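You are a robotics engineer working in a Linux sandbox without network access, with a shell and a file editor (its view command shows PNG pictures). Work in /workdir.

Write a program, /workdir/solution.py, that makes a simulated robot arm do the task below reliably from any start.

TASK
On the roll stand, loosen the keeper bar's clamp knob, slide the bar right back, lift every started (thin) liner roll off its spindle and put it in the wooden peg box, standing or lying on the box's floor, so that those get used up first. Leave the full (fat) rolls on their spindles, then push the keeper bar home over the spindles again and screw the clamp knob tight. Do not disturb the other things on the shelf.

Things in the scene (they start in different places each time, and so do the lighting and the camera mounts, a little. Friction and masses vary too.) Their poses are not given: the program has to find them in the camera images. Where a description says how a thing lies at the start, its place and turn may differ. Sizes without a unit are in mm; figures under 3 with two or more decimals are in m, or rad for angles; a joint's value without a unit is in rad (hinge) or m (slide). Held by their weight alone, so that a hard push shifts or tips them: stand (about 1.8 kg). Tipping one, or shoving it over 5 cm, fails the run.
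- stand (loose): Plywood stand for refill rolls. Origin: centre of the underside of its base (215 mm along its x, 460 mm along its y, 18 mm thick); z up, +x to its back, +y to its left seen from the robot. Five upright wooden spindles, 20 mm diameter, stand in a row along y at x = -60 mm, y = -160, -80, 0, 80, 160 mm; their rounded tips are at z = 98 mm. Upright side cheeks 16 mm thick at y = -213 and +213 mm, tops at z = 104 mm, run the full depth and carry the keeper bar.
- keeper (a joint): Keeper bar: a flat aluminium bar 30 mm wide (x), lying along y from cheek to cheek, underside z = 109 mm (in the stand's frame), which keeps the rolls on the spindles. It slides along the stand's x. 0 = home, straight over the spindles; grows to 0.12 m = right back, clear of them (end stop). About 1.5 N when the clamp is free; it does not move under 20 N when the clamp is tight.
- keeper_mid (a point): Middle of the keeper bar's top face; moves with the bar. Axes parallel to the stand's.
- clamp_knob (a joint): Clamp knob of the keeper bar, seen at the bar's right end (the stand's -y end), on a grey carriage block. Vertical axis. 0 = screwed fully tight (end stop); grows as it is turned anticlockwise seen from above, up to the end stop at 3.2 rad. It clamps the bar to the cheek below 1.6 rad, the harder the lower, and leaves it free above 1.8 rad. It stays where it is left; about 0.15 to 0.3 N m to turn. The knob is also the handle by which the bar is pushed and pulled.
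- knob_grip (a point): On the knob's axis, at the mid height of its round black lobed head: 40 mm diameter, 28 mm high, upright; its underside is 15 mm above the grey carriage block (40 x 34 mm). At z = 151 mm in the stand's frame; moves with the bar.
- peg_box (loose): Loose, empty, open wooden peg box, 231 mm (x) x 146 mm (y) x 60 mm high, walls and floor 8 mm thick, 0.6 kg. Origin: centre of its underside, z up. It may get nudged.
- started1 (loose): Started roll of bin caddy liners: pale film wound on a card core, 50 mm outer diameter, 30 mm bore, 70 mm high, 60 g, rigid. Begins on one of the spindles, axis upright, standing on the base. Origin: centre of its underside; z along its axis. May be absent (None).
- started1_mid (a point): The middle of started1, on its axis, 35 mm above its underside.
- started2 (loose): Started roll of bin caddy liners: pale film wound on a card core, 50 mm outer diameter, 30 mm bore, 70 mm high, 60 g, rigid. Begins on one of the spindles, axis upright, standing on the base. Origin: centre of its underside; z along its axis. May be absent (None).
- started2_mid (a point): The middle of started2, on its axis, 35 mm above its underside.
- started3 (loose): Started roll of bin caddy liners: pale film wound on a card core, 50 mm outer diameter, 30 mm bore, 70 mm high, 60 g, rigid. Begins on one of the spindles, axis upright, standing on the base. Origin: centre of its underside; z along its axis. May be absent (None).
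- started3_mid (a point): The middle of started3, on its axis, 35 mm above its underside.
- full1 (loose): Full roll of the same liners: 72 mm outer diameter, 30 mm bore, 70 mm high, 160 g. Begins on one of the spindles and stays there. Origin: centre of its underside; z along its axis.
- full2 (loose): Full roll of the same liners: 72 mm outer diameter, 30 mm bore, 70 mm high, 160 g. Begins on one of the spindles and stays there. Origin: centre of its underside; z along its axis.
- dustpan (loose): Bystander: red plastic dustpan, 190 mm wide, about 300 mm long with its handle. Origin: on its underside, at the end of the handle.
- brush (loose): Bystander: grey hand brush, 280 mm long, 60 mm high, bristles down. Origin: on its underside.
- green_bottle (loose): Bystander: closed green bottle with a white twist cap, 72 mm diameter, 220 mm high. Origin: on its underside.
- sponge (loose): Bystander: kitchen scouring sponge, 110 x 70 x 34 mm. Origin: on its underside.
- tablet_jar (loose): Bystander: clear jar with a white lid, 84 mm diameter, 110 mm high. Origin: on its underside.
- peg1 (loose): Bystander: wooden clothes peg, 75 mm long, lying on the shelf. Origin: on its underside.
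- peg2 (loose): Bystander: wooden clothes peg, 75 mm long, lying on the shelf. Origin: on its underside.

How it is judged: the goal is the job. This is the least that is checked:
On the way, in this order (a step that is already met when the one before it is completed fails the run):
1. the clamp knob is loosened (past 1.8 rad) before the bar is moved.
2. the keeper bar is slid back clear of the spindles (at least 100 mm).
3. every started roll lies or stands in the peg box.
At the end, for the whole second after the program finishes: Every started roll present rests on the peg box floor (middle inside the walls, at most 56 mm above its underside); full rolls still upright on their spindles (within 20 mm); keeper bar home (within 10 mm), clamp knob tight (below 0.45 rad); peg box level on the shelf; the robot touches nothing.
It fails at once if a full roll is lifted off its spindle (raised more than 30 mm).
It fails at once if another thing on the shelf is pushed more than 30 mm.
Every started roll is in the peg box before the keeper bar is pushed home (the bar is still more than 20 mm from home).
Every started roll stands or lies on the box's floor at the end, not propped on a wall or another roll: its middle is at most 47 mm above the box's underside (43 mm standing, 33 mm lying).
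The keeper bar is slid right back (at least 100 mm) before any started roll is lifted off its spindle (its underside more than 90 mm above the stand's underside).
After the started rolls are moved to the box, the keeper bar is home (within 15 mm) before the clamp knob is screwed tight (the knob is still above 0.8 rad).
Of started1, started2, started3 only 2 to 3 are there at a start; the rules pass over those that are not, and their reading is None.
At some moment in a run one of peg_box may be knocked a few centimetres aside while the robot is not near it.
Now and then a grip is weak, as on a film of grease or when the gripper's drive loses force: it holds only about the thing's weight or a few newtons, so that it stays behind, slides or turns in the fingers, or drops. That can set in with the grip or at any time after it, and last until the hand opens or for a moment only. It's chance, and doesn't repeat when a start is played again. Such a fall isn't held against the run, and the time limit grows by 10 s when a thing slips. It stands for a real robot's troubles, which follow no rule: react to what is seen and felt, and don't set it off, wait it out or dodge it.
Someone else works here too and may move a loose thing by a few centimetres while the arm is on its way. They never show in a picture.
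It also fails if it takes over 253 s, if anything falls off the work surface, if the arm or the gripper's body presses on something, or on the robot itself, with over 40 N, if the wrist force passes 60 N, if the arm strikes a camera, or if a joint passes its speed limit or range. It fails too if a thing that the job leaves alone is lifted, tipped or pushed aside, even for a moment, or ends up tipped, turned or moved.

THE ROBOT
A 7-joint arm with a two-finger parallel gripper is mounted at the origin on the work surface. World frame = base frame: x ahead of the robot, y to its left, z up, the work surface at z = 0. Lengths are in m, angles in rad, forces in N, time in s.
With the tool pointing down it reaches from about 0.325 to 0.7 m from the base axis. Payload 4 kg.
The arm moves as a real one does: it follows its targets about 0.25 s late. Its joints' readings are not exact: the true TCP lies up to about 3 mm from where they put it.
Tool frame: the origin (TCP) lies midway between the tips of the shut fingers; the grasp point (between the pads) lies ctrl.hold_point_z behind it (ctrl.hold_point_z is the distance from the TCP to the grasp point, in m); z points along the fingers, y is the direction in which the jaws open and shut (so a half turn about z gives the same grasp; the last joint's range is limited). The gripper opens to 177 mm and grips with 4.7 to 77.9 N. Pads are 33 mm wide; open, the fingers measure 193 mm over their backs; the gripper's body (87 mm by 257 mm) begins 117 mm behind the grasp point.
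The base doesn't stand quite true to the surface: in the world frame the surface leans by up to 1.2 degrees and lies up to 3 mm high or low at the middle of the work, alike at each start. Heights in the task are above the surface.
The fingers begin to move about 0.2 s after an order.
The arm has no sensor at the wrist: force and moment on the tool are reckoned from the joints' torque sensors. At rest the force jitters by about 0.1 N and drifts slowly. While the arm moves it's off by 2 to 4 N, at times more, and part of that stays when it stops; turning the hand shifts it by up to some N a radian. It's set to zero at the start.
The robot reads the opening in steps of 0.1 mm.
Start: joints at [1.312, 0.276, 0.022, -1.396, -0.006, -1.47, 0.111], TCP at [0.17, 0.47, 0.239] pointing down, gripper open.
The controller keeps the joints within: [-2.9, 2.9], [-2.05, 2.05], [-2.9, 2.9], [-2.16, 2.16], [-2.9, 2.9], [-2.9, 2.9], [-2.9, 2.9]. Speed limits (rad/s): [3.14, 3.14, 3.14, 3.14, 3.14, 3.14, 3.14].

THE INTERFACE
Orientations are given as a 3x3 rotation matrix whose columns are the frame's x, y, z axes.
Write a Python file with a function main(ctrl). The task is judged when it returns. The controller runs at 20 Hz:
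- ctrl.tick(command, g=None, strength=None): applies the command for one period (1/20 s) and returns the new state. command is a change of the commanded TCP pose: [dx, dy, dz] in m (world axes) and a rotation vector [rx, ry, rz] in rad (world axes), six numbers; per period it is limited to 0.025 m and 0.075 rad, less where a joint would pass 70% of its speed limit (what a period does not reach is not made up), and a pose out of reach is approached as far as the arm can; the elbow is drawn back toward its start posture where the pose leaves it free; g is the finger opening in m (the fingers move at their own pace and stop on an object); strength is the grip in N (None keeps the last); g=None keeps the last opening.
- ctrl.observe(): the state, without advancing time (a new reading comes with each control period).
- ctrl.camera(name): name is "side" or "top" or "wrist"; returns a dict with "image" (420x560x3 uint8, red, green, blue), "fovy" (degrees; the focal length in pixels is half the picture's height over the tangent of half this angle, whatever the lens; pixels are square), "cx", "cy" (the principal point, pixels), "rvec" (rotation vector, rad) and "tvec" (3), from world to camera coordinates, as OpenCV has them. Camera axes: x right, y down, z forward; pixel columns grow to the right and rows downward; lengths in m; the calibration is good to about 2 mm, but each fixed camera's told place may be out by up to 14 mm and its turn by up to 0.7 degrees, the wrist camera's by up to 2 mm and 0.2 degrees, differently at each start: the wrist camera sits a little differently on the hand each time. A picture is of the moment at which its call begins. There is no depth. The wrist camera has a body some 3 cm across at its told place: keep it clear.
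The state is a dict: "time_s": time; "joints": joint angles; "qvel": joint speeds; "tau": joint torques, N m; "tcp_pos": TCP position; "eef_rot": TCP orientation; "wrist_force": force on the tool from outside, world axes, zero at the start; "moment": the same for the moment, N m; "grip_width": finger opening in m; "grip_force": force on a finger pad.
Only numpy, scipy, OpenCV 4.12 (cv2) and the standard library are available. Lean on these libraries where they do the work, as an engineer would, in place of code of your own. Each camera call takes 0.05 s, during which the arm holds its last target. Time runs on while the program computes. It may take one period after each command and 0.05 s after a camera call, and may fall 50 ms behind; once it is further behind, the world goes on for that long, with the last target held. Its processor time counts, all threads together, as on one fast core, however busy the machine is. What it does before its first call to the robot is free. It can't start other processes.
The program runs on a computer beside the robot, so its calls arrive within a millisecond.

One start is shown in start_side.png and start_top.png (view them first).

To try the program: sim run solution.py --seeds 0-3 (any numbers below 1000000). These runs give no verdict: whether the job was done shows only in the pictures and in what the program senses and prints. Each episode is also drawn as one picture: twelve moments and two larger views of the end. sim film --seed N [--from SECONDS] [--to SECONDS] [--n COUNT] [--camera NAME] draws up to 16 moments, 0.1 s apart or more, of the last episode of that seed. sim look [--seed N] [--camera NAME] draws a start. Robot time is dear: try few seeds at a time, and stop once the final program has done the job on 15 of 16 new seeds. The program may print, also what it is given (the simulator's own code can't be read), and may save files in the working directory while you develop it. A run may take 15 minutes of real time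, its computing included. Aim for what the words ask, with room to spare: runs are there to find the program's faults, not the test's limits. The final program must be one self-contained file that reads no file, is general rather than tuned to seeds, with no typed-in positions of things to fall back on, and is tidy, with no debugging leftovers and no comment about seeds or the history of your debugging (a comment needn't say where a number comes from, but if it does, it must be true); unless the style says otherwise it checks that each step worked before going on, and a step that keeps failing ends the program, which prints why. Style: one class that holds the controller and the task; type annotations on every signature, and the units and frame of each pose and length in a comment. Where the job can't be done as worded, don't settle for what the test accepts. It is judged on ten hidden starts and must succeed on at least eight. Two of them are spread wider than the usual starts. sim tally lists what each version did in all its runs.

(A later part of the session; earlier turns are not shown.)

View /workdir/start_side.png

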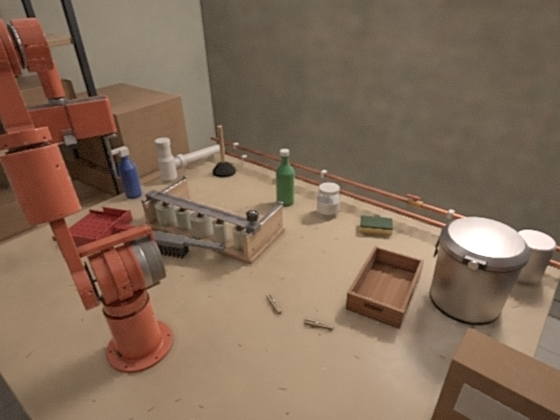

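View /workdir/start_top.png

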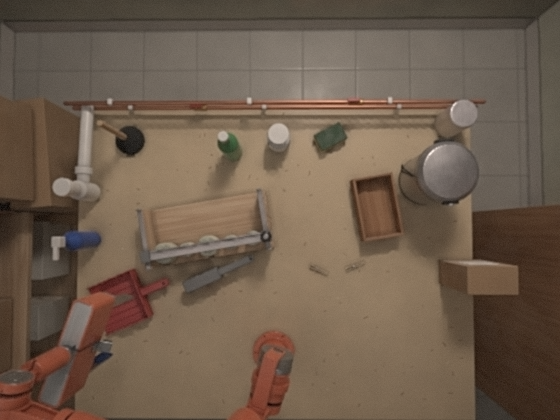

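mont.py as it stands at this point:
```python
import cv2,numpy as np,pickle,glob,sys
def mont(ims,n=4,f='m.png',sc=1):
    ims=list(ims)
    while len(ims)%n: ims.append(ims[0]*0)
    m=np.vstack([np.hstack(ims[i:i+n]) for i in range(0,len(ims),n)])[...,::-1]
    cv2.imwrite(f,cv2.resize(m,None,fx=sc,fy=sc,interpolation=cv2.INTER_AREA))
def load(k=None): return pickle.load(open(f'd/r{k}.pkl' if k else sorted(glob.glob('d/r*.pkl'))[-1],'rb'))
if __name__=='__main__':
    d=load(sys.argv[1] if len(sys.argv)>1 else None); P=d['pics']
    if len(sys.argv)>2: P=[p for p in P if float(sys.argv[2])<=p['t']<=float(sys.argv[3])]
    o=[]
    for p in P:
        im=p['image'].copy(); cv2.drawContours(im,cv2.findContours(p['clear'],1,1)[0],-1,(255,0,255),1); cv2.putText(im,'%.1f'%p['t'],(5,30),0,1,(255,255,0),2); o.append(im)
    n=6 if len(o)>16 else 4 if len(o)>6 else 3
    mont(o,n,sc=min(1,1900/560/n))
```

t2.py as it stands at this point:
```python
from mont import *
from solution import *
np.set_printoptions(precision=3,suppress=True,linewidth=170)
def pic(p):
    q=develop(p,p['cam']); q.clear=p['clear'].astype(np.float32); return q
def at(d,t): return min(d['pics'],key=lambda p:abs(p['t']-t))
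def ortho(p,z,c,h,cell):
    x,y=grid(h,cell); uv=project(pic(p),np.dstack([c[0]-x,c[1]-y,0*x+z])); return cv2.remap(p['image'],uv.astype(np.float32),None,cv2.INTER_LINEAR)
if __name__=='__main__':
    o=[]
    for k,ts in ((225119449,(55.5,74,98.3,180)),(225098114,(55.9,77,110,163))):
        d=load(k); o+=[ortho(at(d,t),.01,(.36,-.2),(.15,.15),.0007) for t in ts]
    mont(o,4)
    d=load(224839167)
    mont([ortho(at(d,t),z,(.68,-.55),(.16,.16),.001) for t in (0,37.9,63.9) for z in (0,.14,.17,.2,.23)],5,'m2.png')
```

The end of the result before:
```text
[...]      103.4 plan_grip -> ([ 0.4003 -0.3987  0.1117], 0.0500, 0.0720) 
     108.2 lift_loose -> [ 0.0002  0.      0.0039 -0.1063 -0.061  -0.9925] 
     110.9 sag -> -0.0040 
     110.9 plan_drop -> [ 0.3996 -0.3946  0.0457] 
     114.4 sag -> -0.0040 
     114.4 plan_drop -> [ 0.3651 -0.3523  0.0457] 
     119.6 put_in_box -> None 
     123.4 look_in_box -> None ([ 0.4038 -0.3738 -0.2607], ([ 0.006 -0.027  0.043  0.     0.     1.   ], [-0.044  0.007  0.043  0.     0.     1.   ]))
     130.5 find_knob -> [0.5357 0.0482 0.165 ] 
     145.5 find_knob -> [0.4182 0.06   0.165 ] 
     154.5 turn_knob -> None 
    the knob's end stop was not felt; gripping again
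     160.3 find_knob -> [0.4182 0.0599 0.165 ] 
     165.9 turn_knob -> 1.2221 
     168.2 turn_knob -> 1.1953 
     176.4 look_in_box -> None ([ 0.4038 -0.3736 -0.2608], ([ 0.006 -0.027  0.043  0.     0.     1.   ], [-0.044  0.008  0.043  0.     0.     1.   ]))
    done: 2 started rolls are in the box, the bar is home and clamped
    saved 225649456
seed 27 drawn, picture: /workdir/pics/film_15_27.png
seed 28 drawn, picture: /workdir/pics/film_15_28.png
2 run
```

```bash
cd /workdir; python3 -c "
from mont import *
np.set_printoptions(precision=4,suppress=True,linewidth=170)
L=load(225673780)['log']
for a,b in ((41.5,44.2),(102.8,110),(118,122)): print(L[(L[:,0]>a)&(L[:,0]<b)][::3][:,[0,1,2,3,8,9,12]])"; python3 mont.py 225673780 36 60; sim film --seed 24 --from 102 --to 110 --n 12 --camera wrist
```

View /workdir/m.png

```text
[[41.5417  0.1827  0.0941  0.8254  0.0568  0.074   0.    ]
 [41.6917  0.1315 -0.8989  0.8637  0.0559  0.074   0.    ]
 [41.8417 -0.1181 -0.3937  0.8585  0.0556  0.0696  0.    ]
 [41.9917  0.0121 -0.3539  1.1721  0.0555  0.0496 20.0042]
 [42.1417 -0.2761 -0.3507  1.1973  0.0554  0.0487 15.3509]
 [42.2917 -0.0038 -0.1117  1.4615  0.0553  0.0488  4.2134]
 [42.4417 -0.1327  0.0258  1.1914  0.0553  0.0488  4.204 ]
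 [42.5917  1.2543 -0.1573  0.2679  0.0553  0.0488  4.2053]
 [42.7417 -0.4239 -0.471  -0.9131  0.058   0.0488  4.2039]
 [42.8917 -0.3219 -0.0963 -1.959   0.0671  0.0487 20.0002]
 [43.0417 -0.6854  0.5127 -2.9026  0.0821  0.0487 19.9999]
 [43.1917 -0.8165 -1.2114 -2.4358  0.0991  0.0487 20.    ]
 [43.3417 -0.7635 -0.343  -3.4631  0.1165  0.0487 20.    ]
 [43.4917 -1.6825 -0.1807 -2.6817  0.134   0.0487 20.0003]
 [43.6417 -0.5243 -0.2354 -1.4796  0.1477  0.0487 19.9998]
 [43.7917  0.1    -0.6598 -1.318   0.1534  0.0487 20.0001]
 [43.9917 -0.7516 -0.2644 -1.9161  0.1555  0.0487 20.    ]
 [44.1417 -1.0089  0.0473 -1.704   0.1554  0.0487 20.0002]]
[[102.8167  -1.9813   1.1873   0.2601   0.0596   0.074    0.    ]
 [102.9667  -1.3235  -0.0607   0.3284   0.0534   0.074    0.    ]
 [103.1167  -1.2894  -0.1728   0.4304   0.0506   0.074    0.    ]
 [103.2667  -1.6773  -0.0985   0.4904   0.0497   0.074    0.    ]
 [103.4167  -1.5163   0.6069   0.7636   0.0493   0.0696   0.    ]
 [103.5667  -0.7949   0.6133   1.2217   0.049    0.0487  20.0003]
 [103.7167  -0.3375   0.8721   2.7495   0.049    0.0487  20.0002]
 [103.8667  -0.3394   0.5989   1.3468   0.0486   0.0487   9.7079]
 [104.0167  -1.0504   0.0987  -0.8104   0.0497   0.0487   9.6839]
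 [104.1667  -0.3643   0.1671  -1.729    0.052    0.0487   9.6839]
 [104.3167   0.0588  -0.2443  -2.0048   0.0556   0.0487   9.6838]
 [104.4667  -1.6033  -0.2548  -2.4233   0.0692   0.0487   9.684 ]
 [104.6167  -0.5492  -0.026   -1.911    0.0866   0.0487   9.6839]
 [104.7667   0.1019  -1.8259  -0.9316   0.1044   0.0487   9.6839]
 [104.9167  -1.5926  -0.2682  -1.1664   0.1221   0.0487   9.6838]
 [105.0667  -1.2905   0.328   -2.1737   0.138    0.0487   9.6838]
 [105.2167  -0.747   -0.6345  -1.2517   0.1461   0.0487   9.684 ]
 [105.3667  -0.8571   0.3621  -1.7393   0.1487   0.0487   9.684 ]
 [105.5167  -0.9157   0.254   -1.8697   0.1489   0.0487   9.684 ]
 [105.6667  -0.94     0.1833  -0.8002   0.1473   0.0487   9.6837]
 [105.8167  -1.5552  -0.0689   0.2547   0.1428   0.0487   9.6838]
 [105.9667  -0.6832  -0.218    0.3856   0.1356   0.0487   9.6841]
 [106.1167  -0.1533   0.2232  -0.1966   0.1285   0.0487   9.6838]
 [106.2667  -0.9089   0.5568   0.7216   0.122    0.0487   9.6838]
 [106.4167  -0.016    0.1064   0.5248   0.1158   0.0487   9.6839]
 [106.5667  -1.2533  -0.5221   1.029    0.1097   0.0487   9.6837]
 [106.7167  -1.755    0.0638   0.3182   0.1037   0.0487   9.6838]
 [106.8667  -1.7028   0.3071  -0.5429   0.0977   0.0487   9.6835]
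 [107.0167  -1.9113   0.4002  -0.694    0.0917   0.0487   9.684 ]
 [107.1667  -1.8286   0.6724  -0.3326   0.0857   0.0487   9.684 ]
 [107.3167  -1.1375   0.0239   0.0804   0.081    0.0487   9.6838]
 [107.4667  -0.7227  -0.1516   0.3003   0.0791   0.0487   9.6841]
 [107.6167  -0.8092  -0.1537  -0.0026   0.0785   0.0487   9.684 ]
 [107.7667  -0.8173  -0.2258   0.6714   0.0785   0.0611   0.    ]
 [107.9167  -0.8864  -0.1152   0.6237   0.0784   0.0734   0.    ]
 [108.0667  -0.9552   0.0679   0.7254   0.0782   0.074    0.    ]
 [108.2167  -0.8262   0.2699   0.6802   0.0782   0.074    0.    ]
 [108.3667  -0.9282   0.3189  -0.5052   0.0783   0.074    0.    ]
 [108.5167  -1.5523  -0.3265  -1.7097   0.0894   0.074    0.    ]
 [108.6667  -1.5828   0.534   -1.7548   0.1171   0.074    0.    ]
 [108.8167  -1.4011   0.6011  -1.3384   0.1499   0.074    0.    ]
 [108.9667  -0.776    1.1419  -0.2596   0.1848   0.074    0.    ]
 [109.1167  -1.1678  -0.3625  -0.2475   0.2159   0.074    0.    ]
 [109.2667  -0.3047   0.528   -0.8013   0.2332   0.074    0.    ]
 [109.4167  -0.7699   0.149   -2.1963   0.2415   0.0864   0.    ]
 [109.5667  -1.6148   0.0843  -0.3385   0.2515   0.1153   0.    ]
 [109.7167  -0.6534   1.8204  -0.9062   0.2631   0.1453   0.    ]
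 [109.8667  -1.3175   1.6604  -1.2916   0.2767   0.1728   0.    ]]
[[118.0083  -0.7736   0.0253   0.1879   0.0848   0.074    0.    ]
 [118.1583  -0.3668  -0.0042   0.9842   0.0775   0.074    0.    ]
 [118.3083  -1.5116  -0.6766   0.4259   0.0701   0.074    0.    ]
 [118.4583  -0.9288   0.6128   0.4053   0.0628   0.074    0.    ]
 [118.6083   0.0762  -0.86     1.8174   0.0558   0.074    0.    ]
 [118.7583  -0.3301   0.2595   1.482    0.0519   0.074    0.    ]
 [118.9083   0.2607   0.6869   1.1517   0.0506   0.074    0.    ]
 [119.0583  -0.1325   0.9228   1.61     0.0502   0.074    0.    ]
 [119.2083  -0.249    0.8413   1.5595   0.05     0.0524   0.    ]
 [119.3583  -0.1247   1.3886   2.2953   0.05     0.0487  20.    ]
 [119.5083  -0.2679   1.1907   2.5089   0.05     0.0487  20.0002]
 [119.6583  -0.1386   1.1755   2.469    0.05     0.0487  19.9998]
 [119.8083  -0.6166   1.2342  -0.3423   0.0503   0.0487  19.9993]
 [119.9583  -0.8704   0.0863  -1.7461   0.0542   0.0487  19.9996]
 [120.1083  -1.6205  -0.6526  -2.585    0.065    0.0485  19.9956]
 [120.2583  -0.7054  -0.364   -2.0036   0.0818   0.0488   8.4093]
 [120.4083  -0.5189   0.4054  -1.9855   0.0992   0.0488   8.3972]
 [120.5583  -0.3351   0.2254  -2.7144   0.1168   0.0488   8.3972]
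 [120.7083  -1.6387  -0.7363  -3.0072   0.1339   0.0488   8.397 ]
 [120.8583  -0.8959  -0.9512  -2.2297   0.1449   0.0488   8.3971]
 [121.0083  -0.9977   0.6556  -2.6519   0.1488   0.0488   8.3974]
 [121.1583  -1.3901   0.2726  -2.6932   0.1497   0.0488   8.3972]
 [121.3083  -1.5931  -0.0519  -1.7771   0.1492   0.0488   8.3973]
 [121.4583  -1.5676   0.5208   0.1727   0.145    0.0488   8.3973]
 [121.6083  -1.7599   0.4379   0.4628   0.1389   0.0488   8.3975]
 [121.7583  -1.6373   0.2775   0.2137   0.1317   0.0488   8.3972]
 [121.9083  -0.8383  -0.6035   0.202    0.1249   0.0488   8.3974]]
picture: /workdir/pics/part_4_24.png
```

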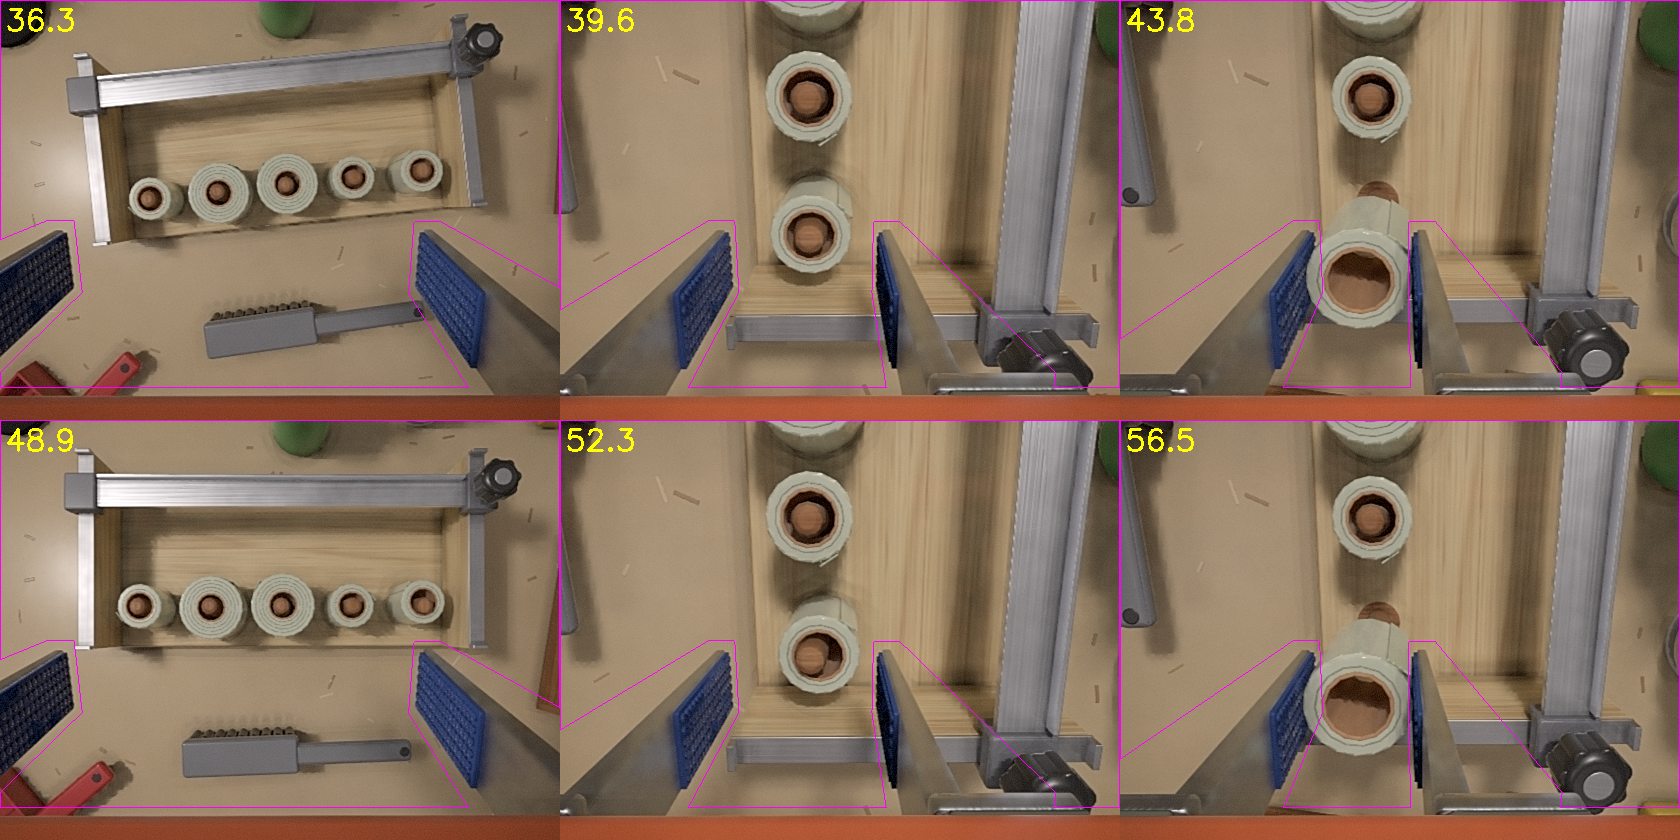

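```bash
cd /workdir; cat > t5.py <<'E'
from t2 import *
import sys,glob
bad=[]
for f in sys.argv[1:] or [g[3:-4] for g in sorted(glob.glob('d/r225*.pkl'))]:
    d=load(f); out=[]; kn=[]
    for p in d['pics'][1:]:
        l=apply(np.linalg.inv(flat(p['stand'])),p['tool'][:3,3]); q=pic(p)
        if l[2]>.33 and abs(l[1])<.05 and abs(l[0]+.11)<.04:
            place,sc=match_stand(q,p['slide'],p['stand'],.08,.2)
            v,share=fit([q],lambda v,eye:stand_edges(flat(v),v[3],eye),(*place,p['slide']),(.02,.02,.05,.02))
            rows=stand_edges(flat(v),v[3],q.camera[:3,3]); e=rows[np.abs(apply(np.linalg.inv(flat(v)),rows[:,:3])[:,0])>.105]
            fo,_,_,iv=trace(q,e,None,2.5); out.append('%.2f/%.2f/%.2f'%(share,fo.mean(),iv/len(e)))
            if (share<.62 or fo.mean()<.4) and not any(b[0]==f for b in bad):
                im=cv2.resize(p['image'],None,fx=1.6,fy=1.6); fo=trace(q,rows,None,2.5)[0]
                for u,k in zip(project(q,rows[:,:3]),fo): cv2.circle(im,tuple(((u+.5)*1.6-.5).round().astype(int)),1,(0,255,0) if k else (255,0,0),-1)
                bad.append((f,im))
        if abs(l[2]-.195)<.004 and abs(l[1]+.213)<.01:
            K=apply(flat(p['stand']),(-.06+p['slide'],-.213,.165)); c,sh=fit([q],lambda v,e:cap_edges(*v),find_knob(q,K)[:2],(.01,.01),(4,2)); kn.append('%.2f/%.1f'%(sh,np.linalg.norm(c-K[:2])*1e3))
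    print(f,*out,'  knob',*kn)
if bad: mont([b[1][:450] for b in bad[:6]],2)
E
python3 t5.py
```

View /workdir/m.png

```text
225098114 0.74/0.68/0.70 0.66/0.70/0.72 0.75/0.68/0.72 0.67/0.72/0.72 0.72/0.65/0.72 0.69/0.65/0.72 0.65/0.75/0.75 0.80/0.70/0.70 0.74/0.72/0.72   knob 1.00/0.1 1.00/1.9 1.00/0.7
225119449 0.64/0.78/0.78 0.71/0.65/0.65 0.72/0.72/0.72 0.73/0.75/0.75 0.71/0.75/0.75 0.72/0.72/0.72 0.73/0.72/0.72 0.71/0.75/0.75 0.86/0.72/0.72 0.82/0.72/0.72   knob 1.00/0.0 1.00/0.9 1.00/0.6
225148052 0.82/0.60/0.60 0.71/0.72/0.72 0.73/0.75/0.75 0.70/0.75/0.75 0.65/0.75/0.75 0.70/0.75/0.75 0.72/0.75/0.75 0.64/0.75/0.75 0.87/0.72/0.72 0.82/0.75/0.75   knob 1.00/0.1 1.00/1.6 1.00/0.5
225182197 0.81/1.00/1.00 0.68/0.75/0.75 0.74/0.75/0.75 0.70/0.75/0.75 0.67/0.75/0.75 0.70/0.75/0.75 0.70/0.75/0.75 0.68/0.75/0.75 0.69/0.75/0.75 0.87/0.75/0.75 0.83/0.75/0.75   knob 1.00/0.2 1.00/1.5 1.00/0.4
225646653 0.69/0.75/1.00 0.66/0.97/0.97 0.67/1.00/1.00 0.71/1.00/1.00 0.65/1.00/1.00 0.72/1.00/1.00 0.65/0.97/0.97 0.69/1.00/1.00 0.78/1.00/1.00 0.79/1.00/1.00   knob 1.00/0.3 1.00/0.6 1.00/0.6
225649456 0.63/1.00/1.00 0.66/1.00/1.00 0.69/1.00/1.00 0.70/1.00/1.00 0.67/1.00/1.00 0.70/1.00/1.00 0.83/1.00/1.00 0.78/1.00/1.00   knob 1.00/0.1 1.00/0.2 1.00/1.0 1.00/0.6 1.00/0.7
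225673780 0.73/1.00/1.00 0.65/1.00/1.00 0.61/1.00/1.00 0.53/1.00/1.00 0.65/1.00/1.00 0.62/1.00/1.00 0.64/1.00/1.00 0.73/1.00/1.00 0.64/1.00/1.00 0.68/1.00/1.00 0.62/1.00/1.00 0.75/1.00/1.00 0.74/1.00/1.00   knob 1.00/0.2 1.00/1.2 1.00/0.2
225674353 0.66/0.53/0.78 0.71/0.97/0.97 0.64/1.00/1.00 0.63/1.00/1.00 0.64/0.97/0.97 0.66/1.00/1.00 0.62/0.97/0.97 0.72/1.00/1.00 0.78/0.97/1.00   knob 1.00/0.1 1.00/0.1 1.00/1.5 1.00/0.2 1.00/0.8
```

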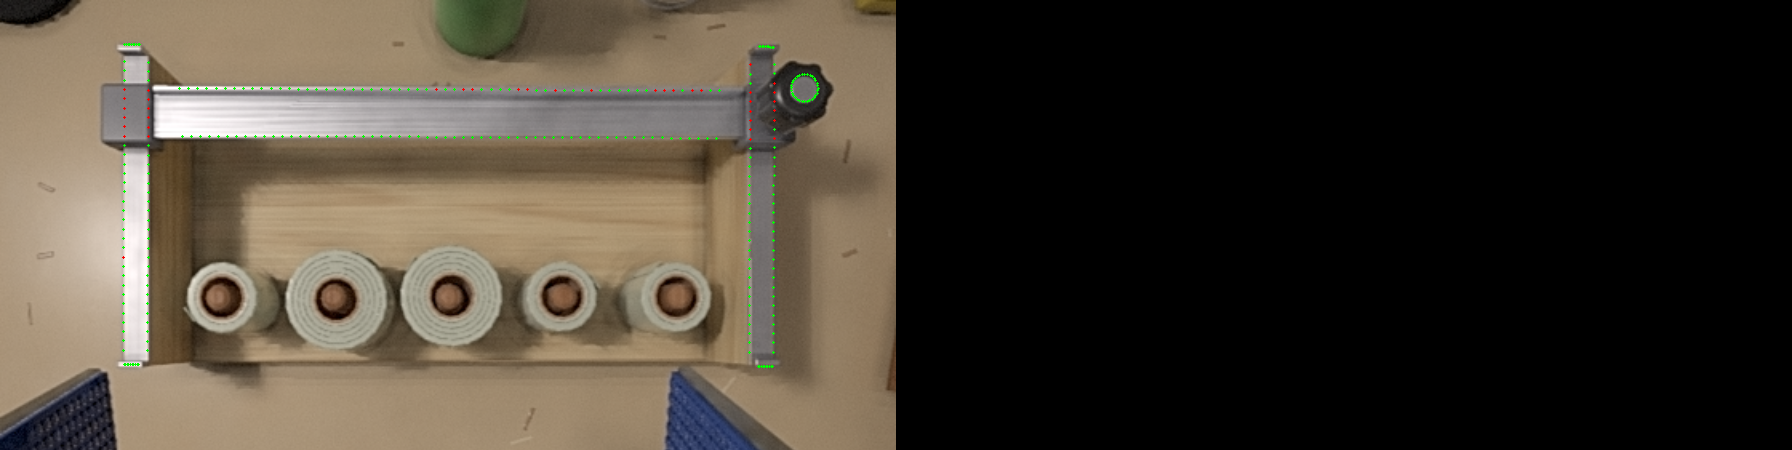

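```bash
cd /workdir; cat > t6.py <<'E'
from t2 import *
import sys,glob,collections
R=collections.defaultdict(list)
for f in [g[3:-4] for g in sorted(glob.glob('d/r225*.pkl'))]:
    d=load(f)
    for p in d['pics'][4:]:
        l=apply(np.linalg.inv(flat(p['stand'])),p['tool'][:3,3]); q=pic(p)
        ov=l[2]>.33 and abs(l[1])<.05 and abs(l[0]+.11)<.04; kn=abs(l[2]-.195)<.004 and abs(l[1]+.213)<.01
        if ov or kn:
            v,share=fit([q],lambda v,eye:stand_edges(flat(v),v[3],eye),(*p['stand'],p['slide']),(.02,.02,.05,.02))
            rows=stand_edges(flat(v),v[3],q.camera[:3,3]); fo,px,n,_=trace(q,rows,None,5)
            m=np.sum((px-project(q,rows[fo,:3]))*n,1)*((rows[fo,:3]-q.camera[:3,3])@q.camera[:3,2])/q.focal*1e3
            loc=placed(np.linalg.inv(flat(v)),rows[fo])
            for r,e in zip(loc,m):
                k='cap' if r[6]==1 else ('bar%+d'%round(r[3]) if abs(r[1])<.19 else 'end%+d'%round(r[3]) if abs(r[3])>.5 else 'rail%+d%+d'%(np.sign(r[1]),round(r[4])))
                R[('ov' if ov else 'kn',p['slide']>.06,k)].append(e)
for k in sorted(R): print(k,np.percentile(R[k],(20,50,80)))
E
python3 t6.py; python3 -c "
from t2 import *
d=load(225673780); mont([cv2.resize(at(d,39.6)['image'][150:,330:],None,fx=3.5,fy=3.5,interpolation=2)],1)"
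```

View /workdir/m.png

```text
('kn', np.False_, 'bar+1') [0.337 1.084 1.847]
('kn', np.False_, 'bar-1') [0.    0.37  0.721]
('kn', np.False_, 'cap') [0.    0.145 0.432]
('kn', np.False_, 'end+1') [0.    0.174 0.517]
('kn', np.False_, 'end-1') [0.173 0.519 1.042]
('kn', np.False_, 'rail-1+1') [0.177 0.356 0.876]
('kn', np.False_, 'rail-1-1') [0.    0.352 0.704]
('kn', True, 'bar+1') [0.    0.166 0.497]
('kn', True, 'bar-1') [-0.162  0.     0.31 ]
('kn', True, 'cap') [0.    0.145 0.291]
('kn', True, 'end+1') [0.518 1.036 1.214]
('kn', True, 'end-1') [0.173 0.346 0.52 ]
('kn', True, 'rail-1+1') [0.    0.176 0.527]
('kn', True, 'rail-1-1') [-0.177  0.265  0.532]
('ov', False, 'bar+1') [1.063 1.591 2.122]
('ov', False, 'bar-1') [0.536 0.807 1.344]
('ov', False, 'cap') [0.    0.239 0.714]
('ov', False, 'end+1') [0.    0.    0.802]
('ov', False, 'end-1') [-0.267  0.268  1.07 ]
('ov', False, 'rail+1+1') [-0.541  0.     0.811]
('ov', False, 'rail+1-1') [0.271 0.812 1.088]
('ov', False, 'rail-1+1') [0.271 0.817 1.362]
('ov', False, 'rail-1-1') [-0.814  0.     0.544]
('ov', True, 'bar+1') [2.125 2.924 3.453]
('ov', True, 'bar-1') [-0.269  0.     0.539]
('ov', True, 'cap') [-0.715  0.238  1.193]
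('ov', True, 'end+1') [-0.268  0.268  0.537]
('ov', True, 'end-1') [0.    0.268 1.073]
('ov', True, 'rail+1+1') [-0.541  0.271  0.813]
('ov', True, 'rail+1-1') [0.    0.543 1.087]
('ov', True, 'rail-1+1') [0.271 0.815 1.461]
('ov', True, 'rail-1-1') [-0.271  0.272  0.815]
```

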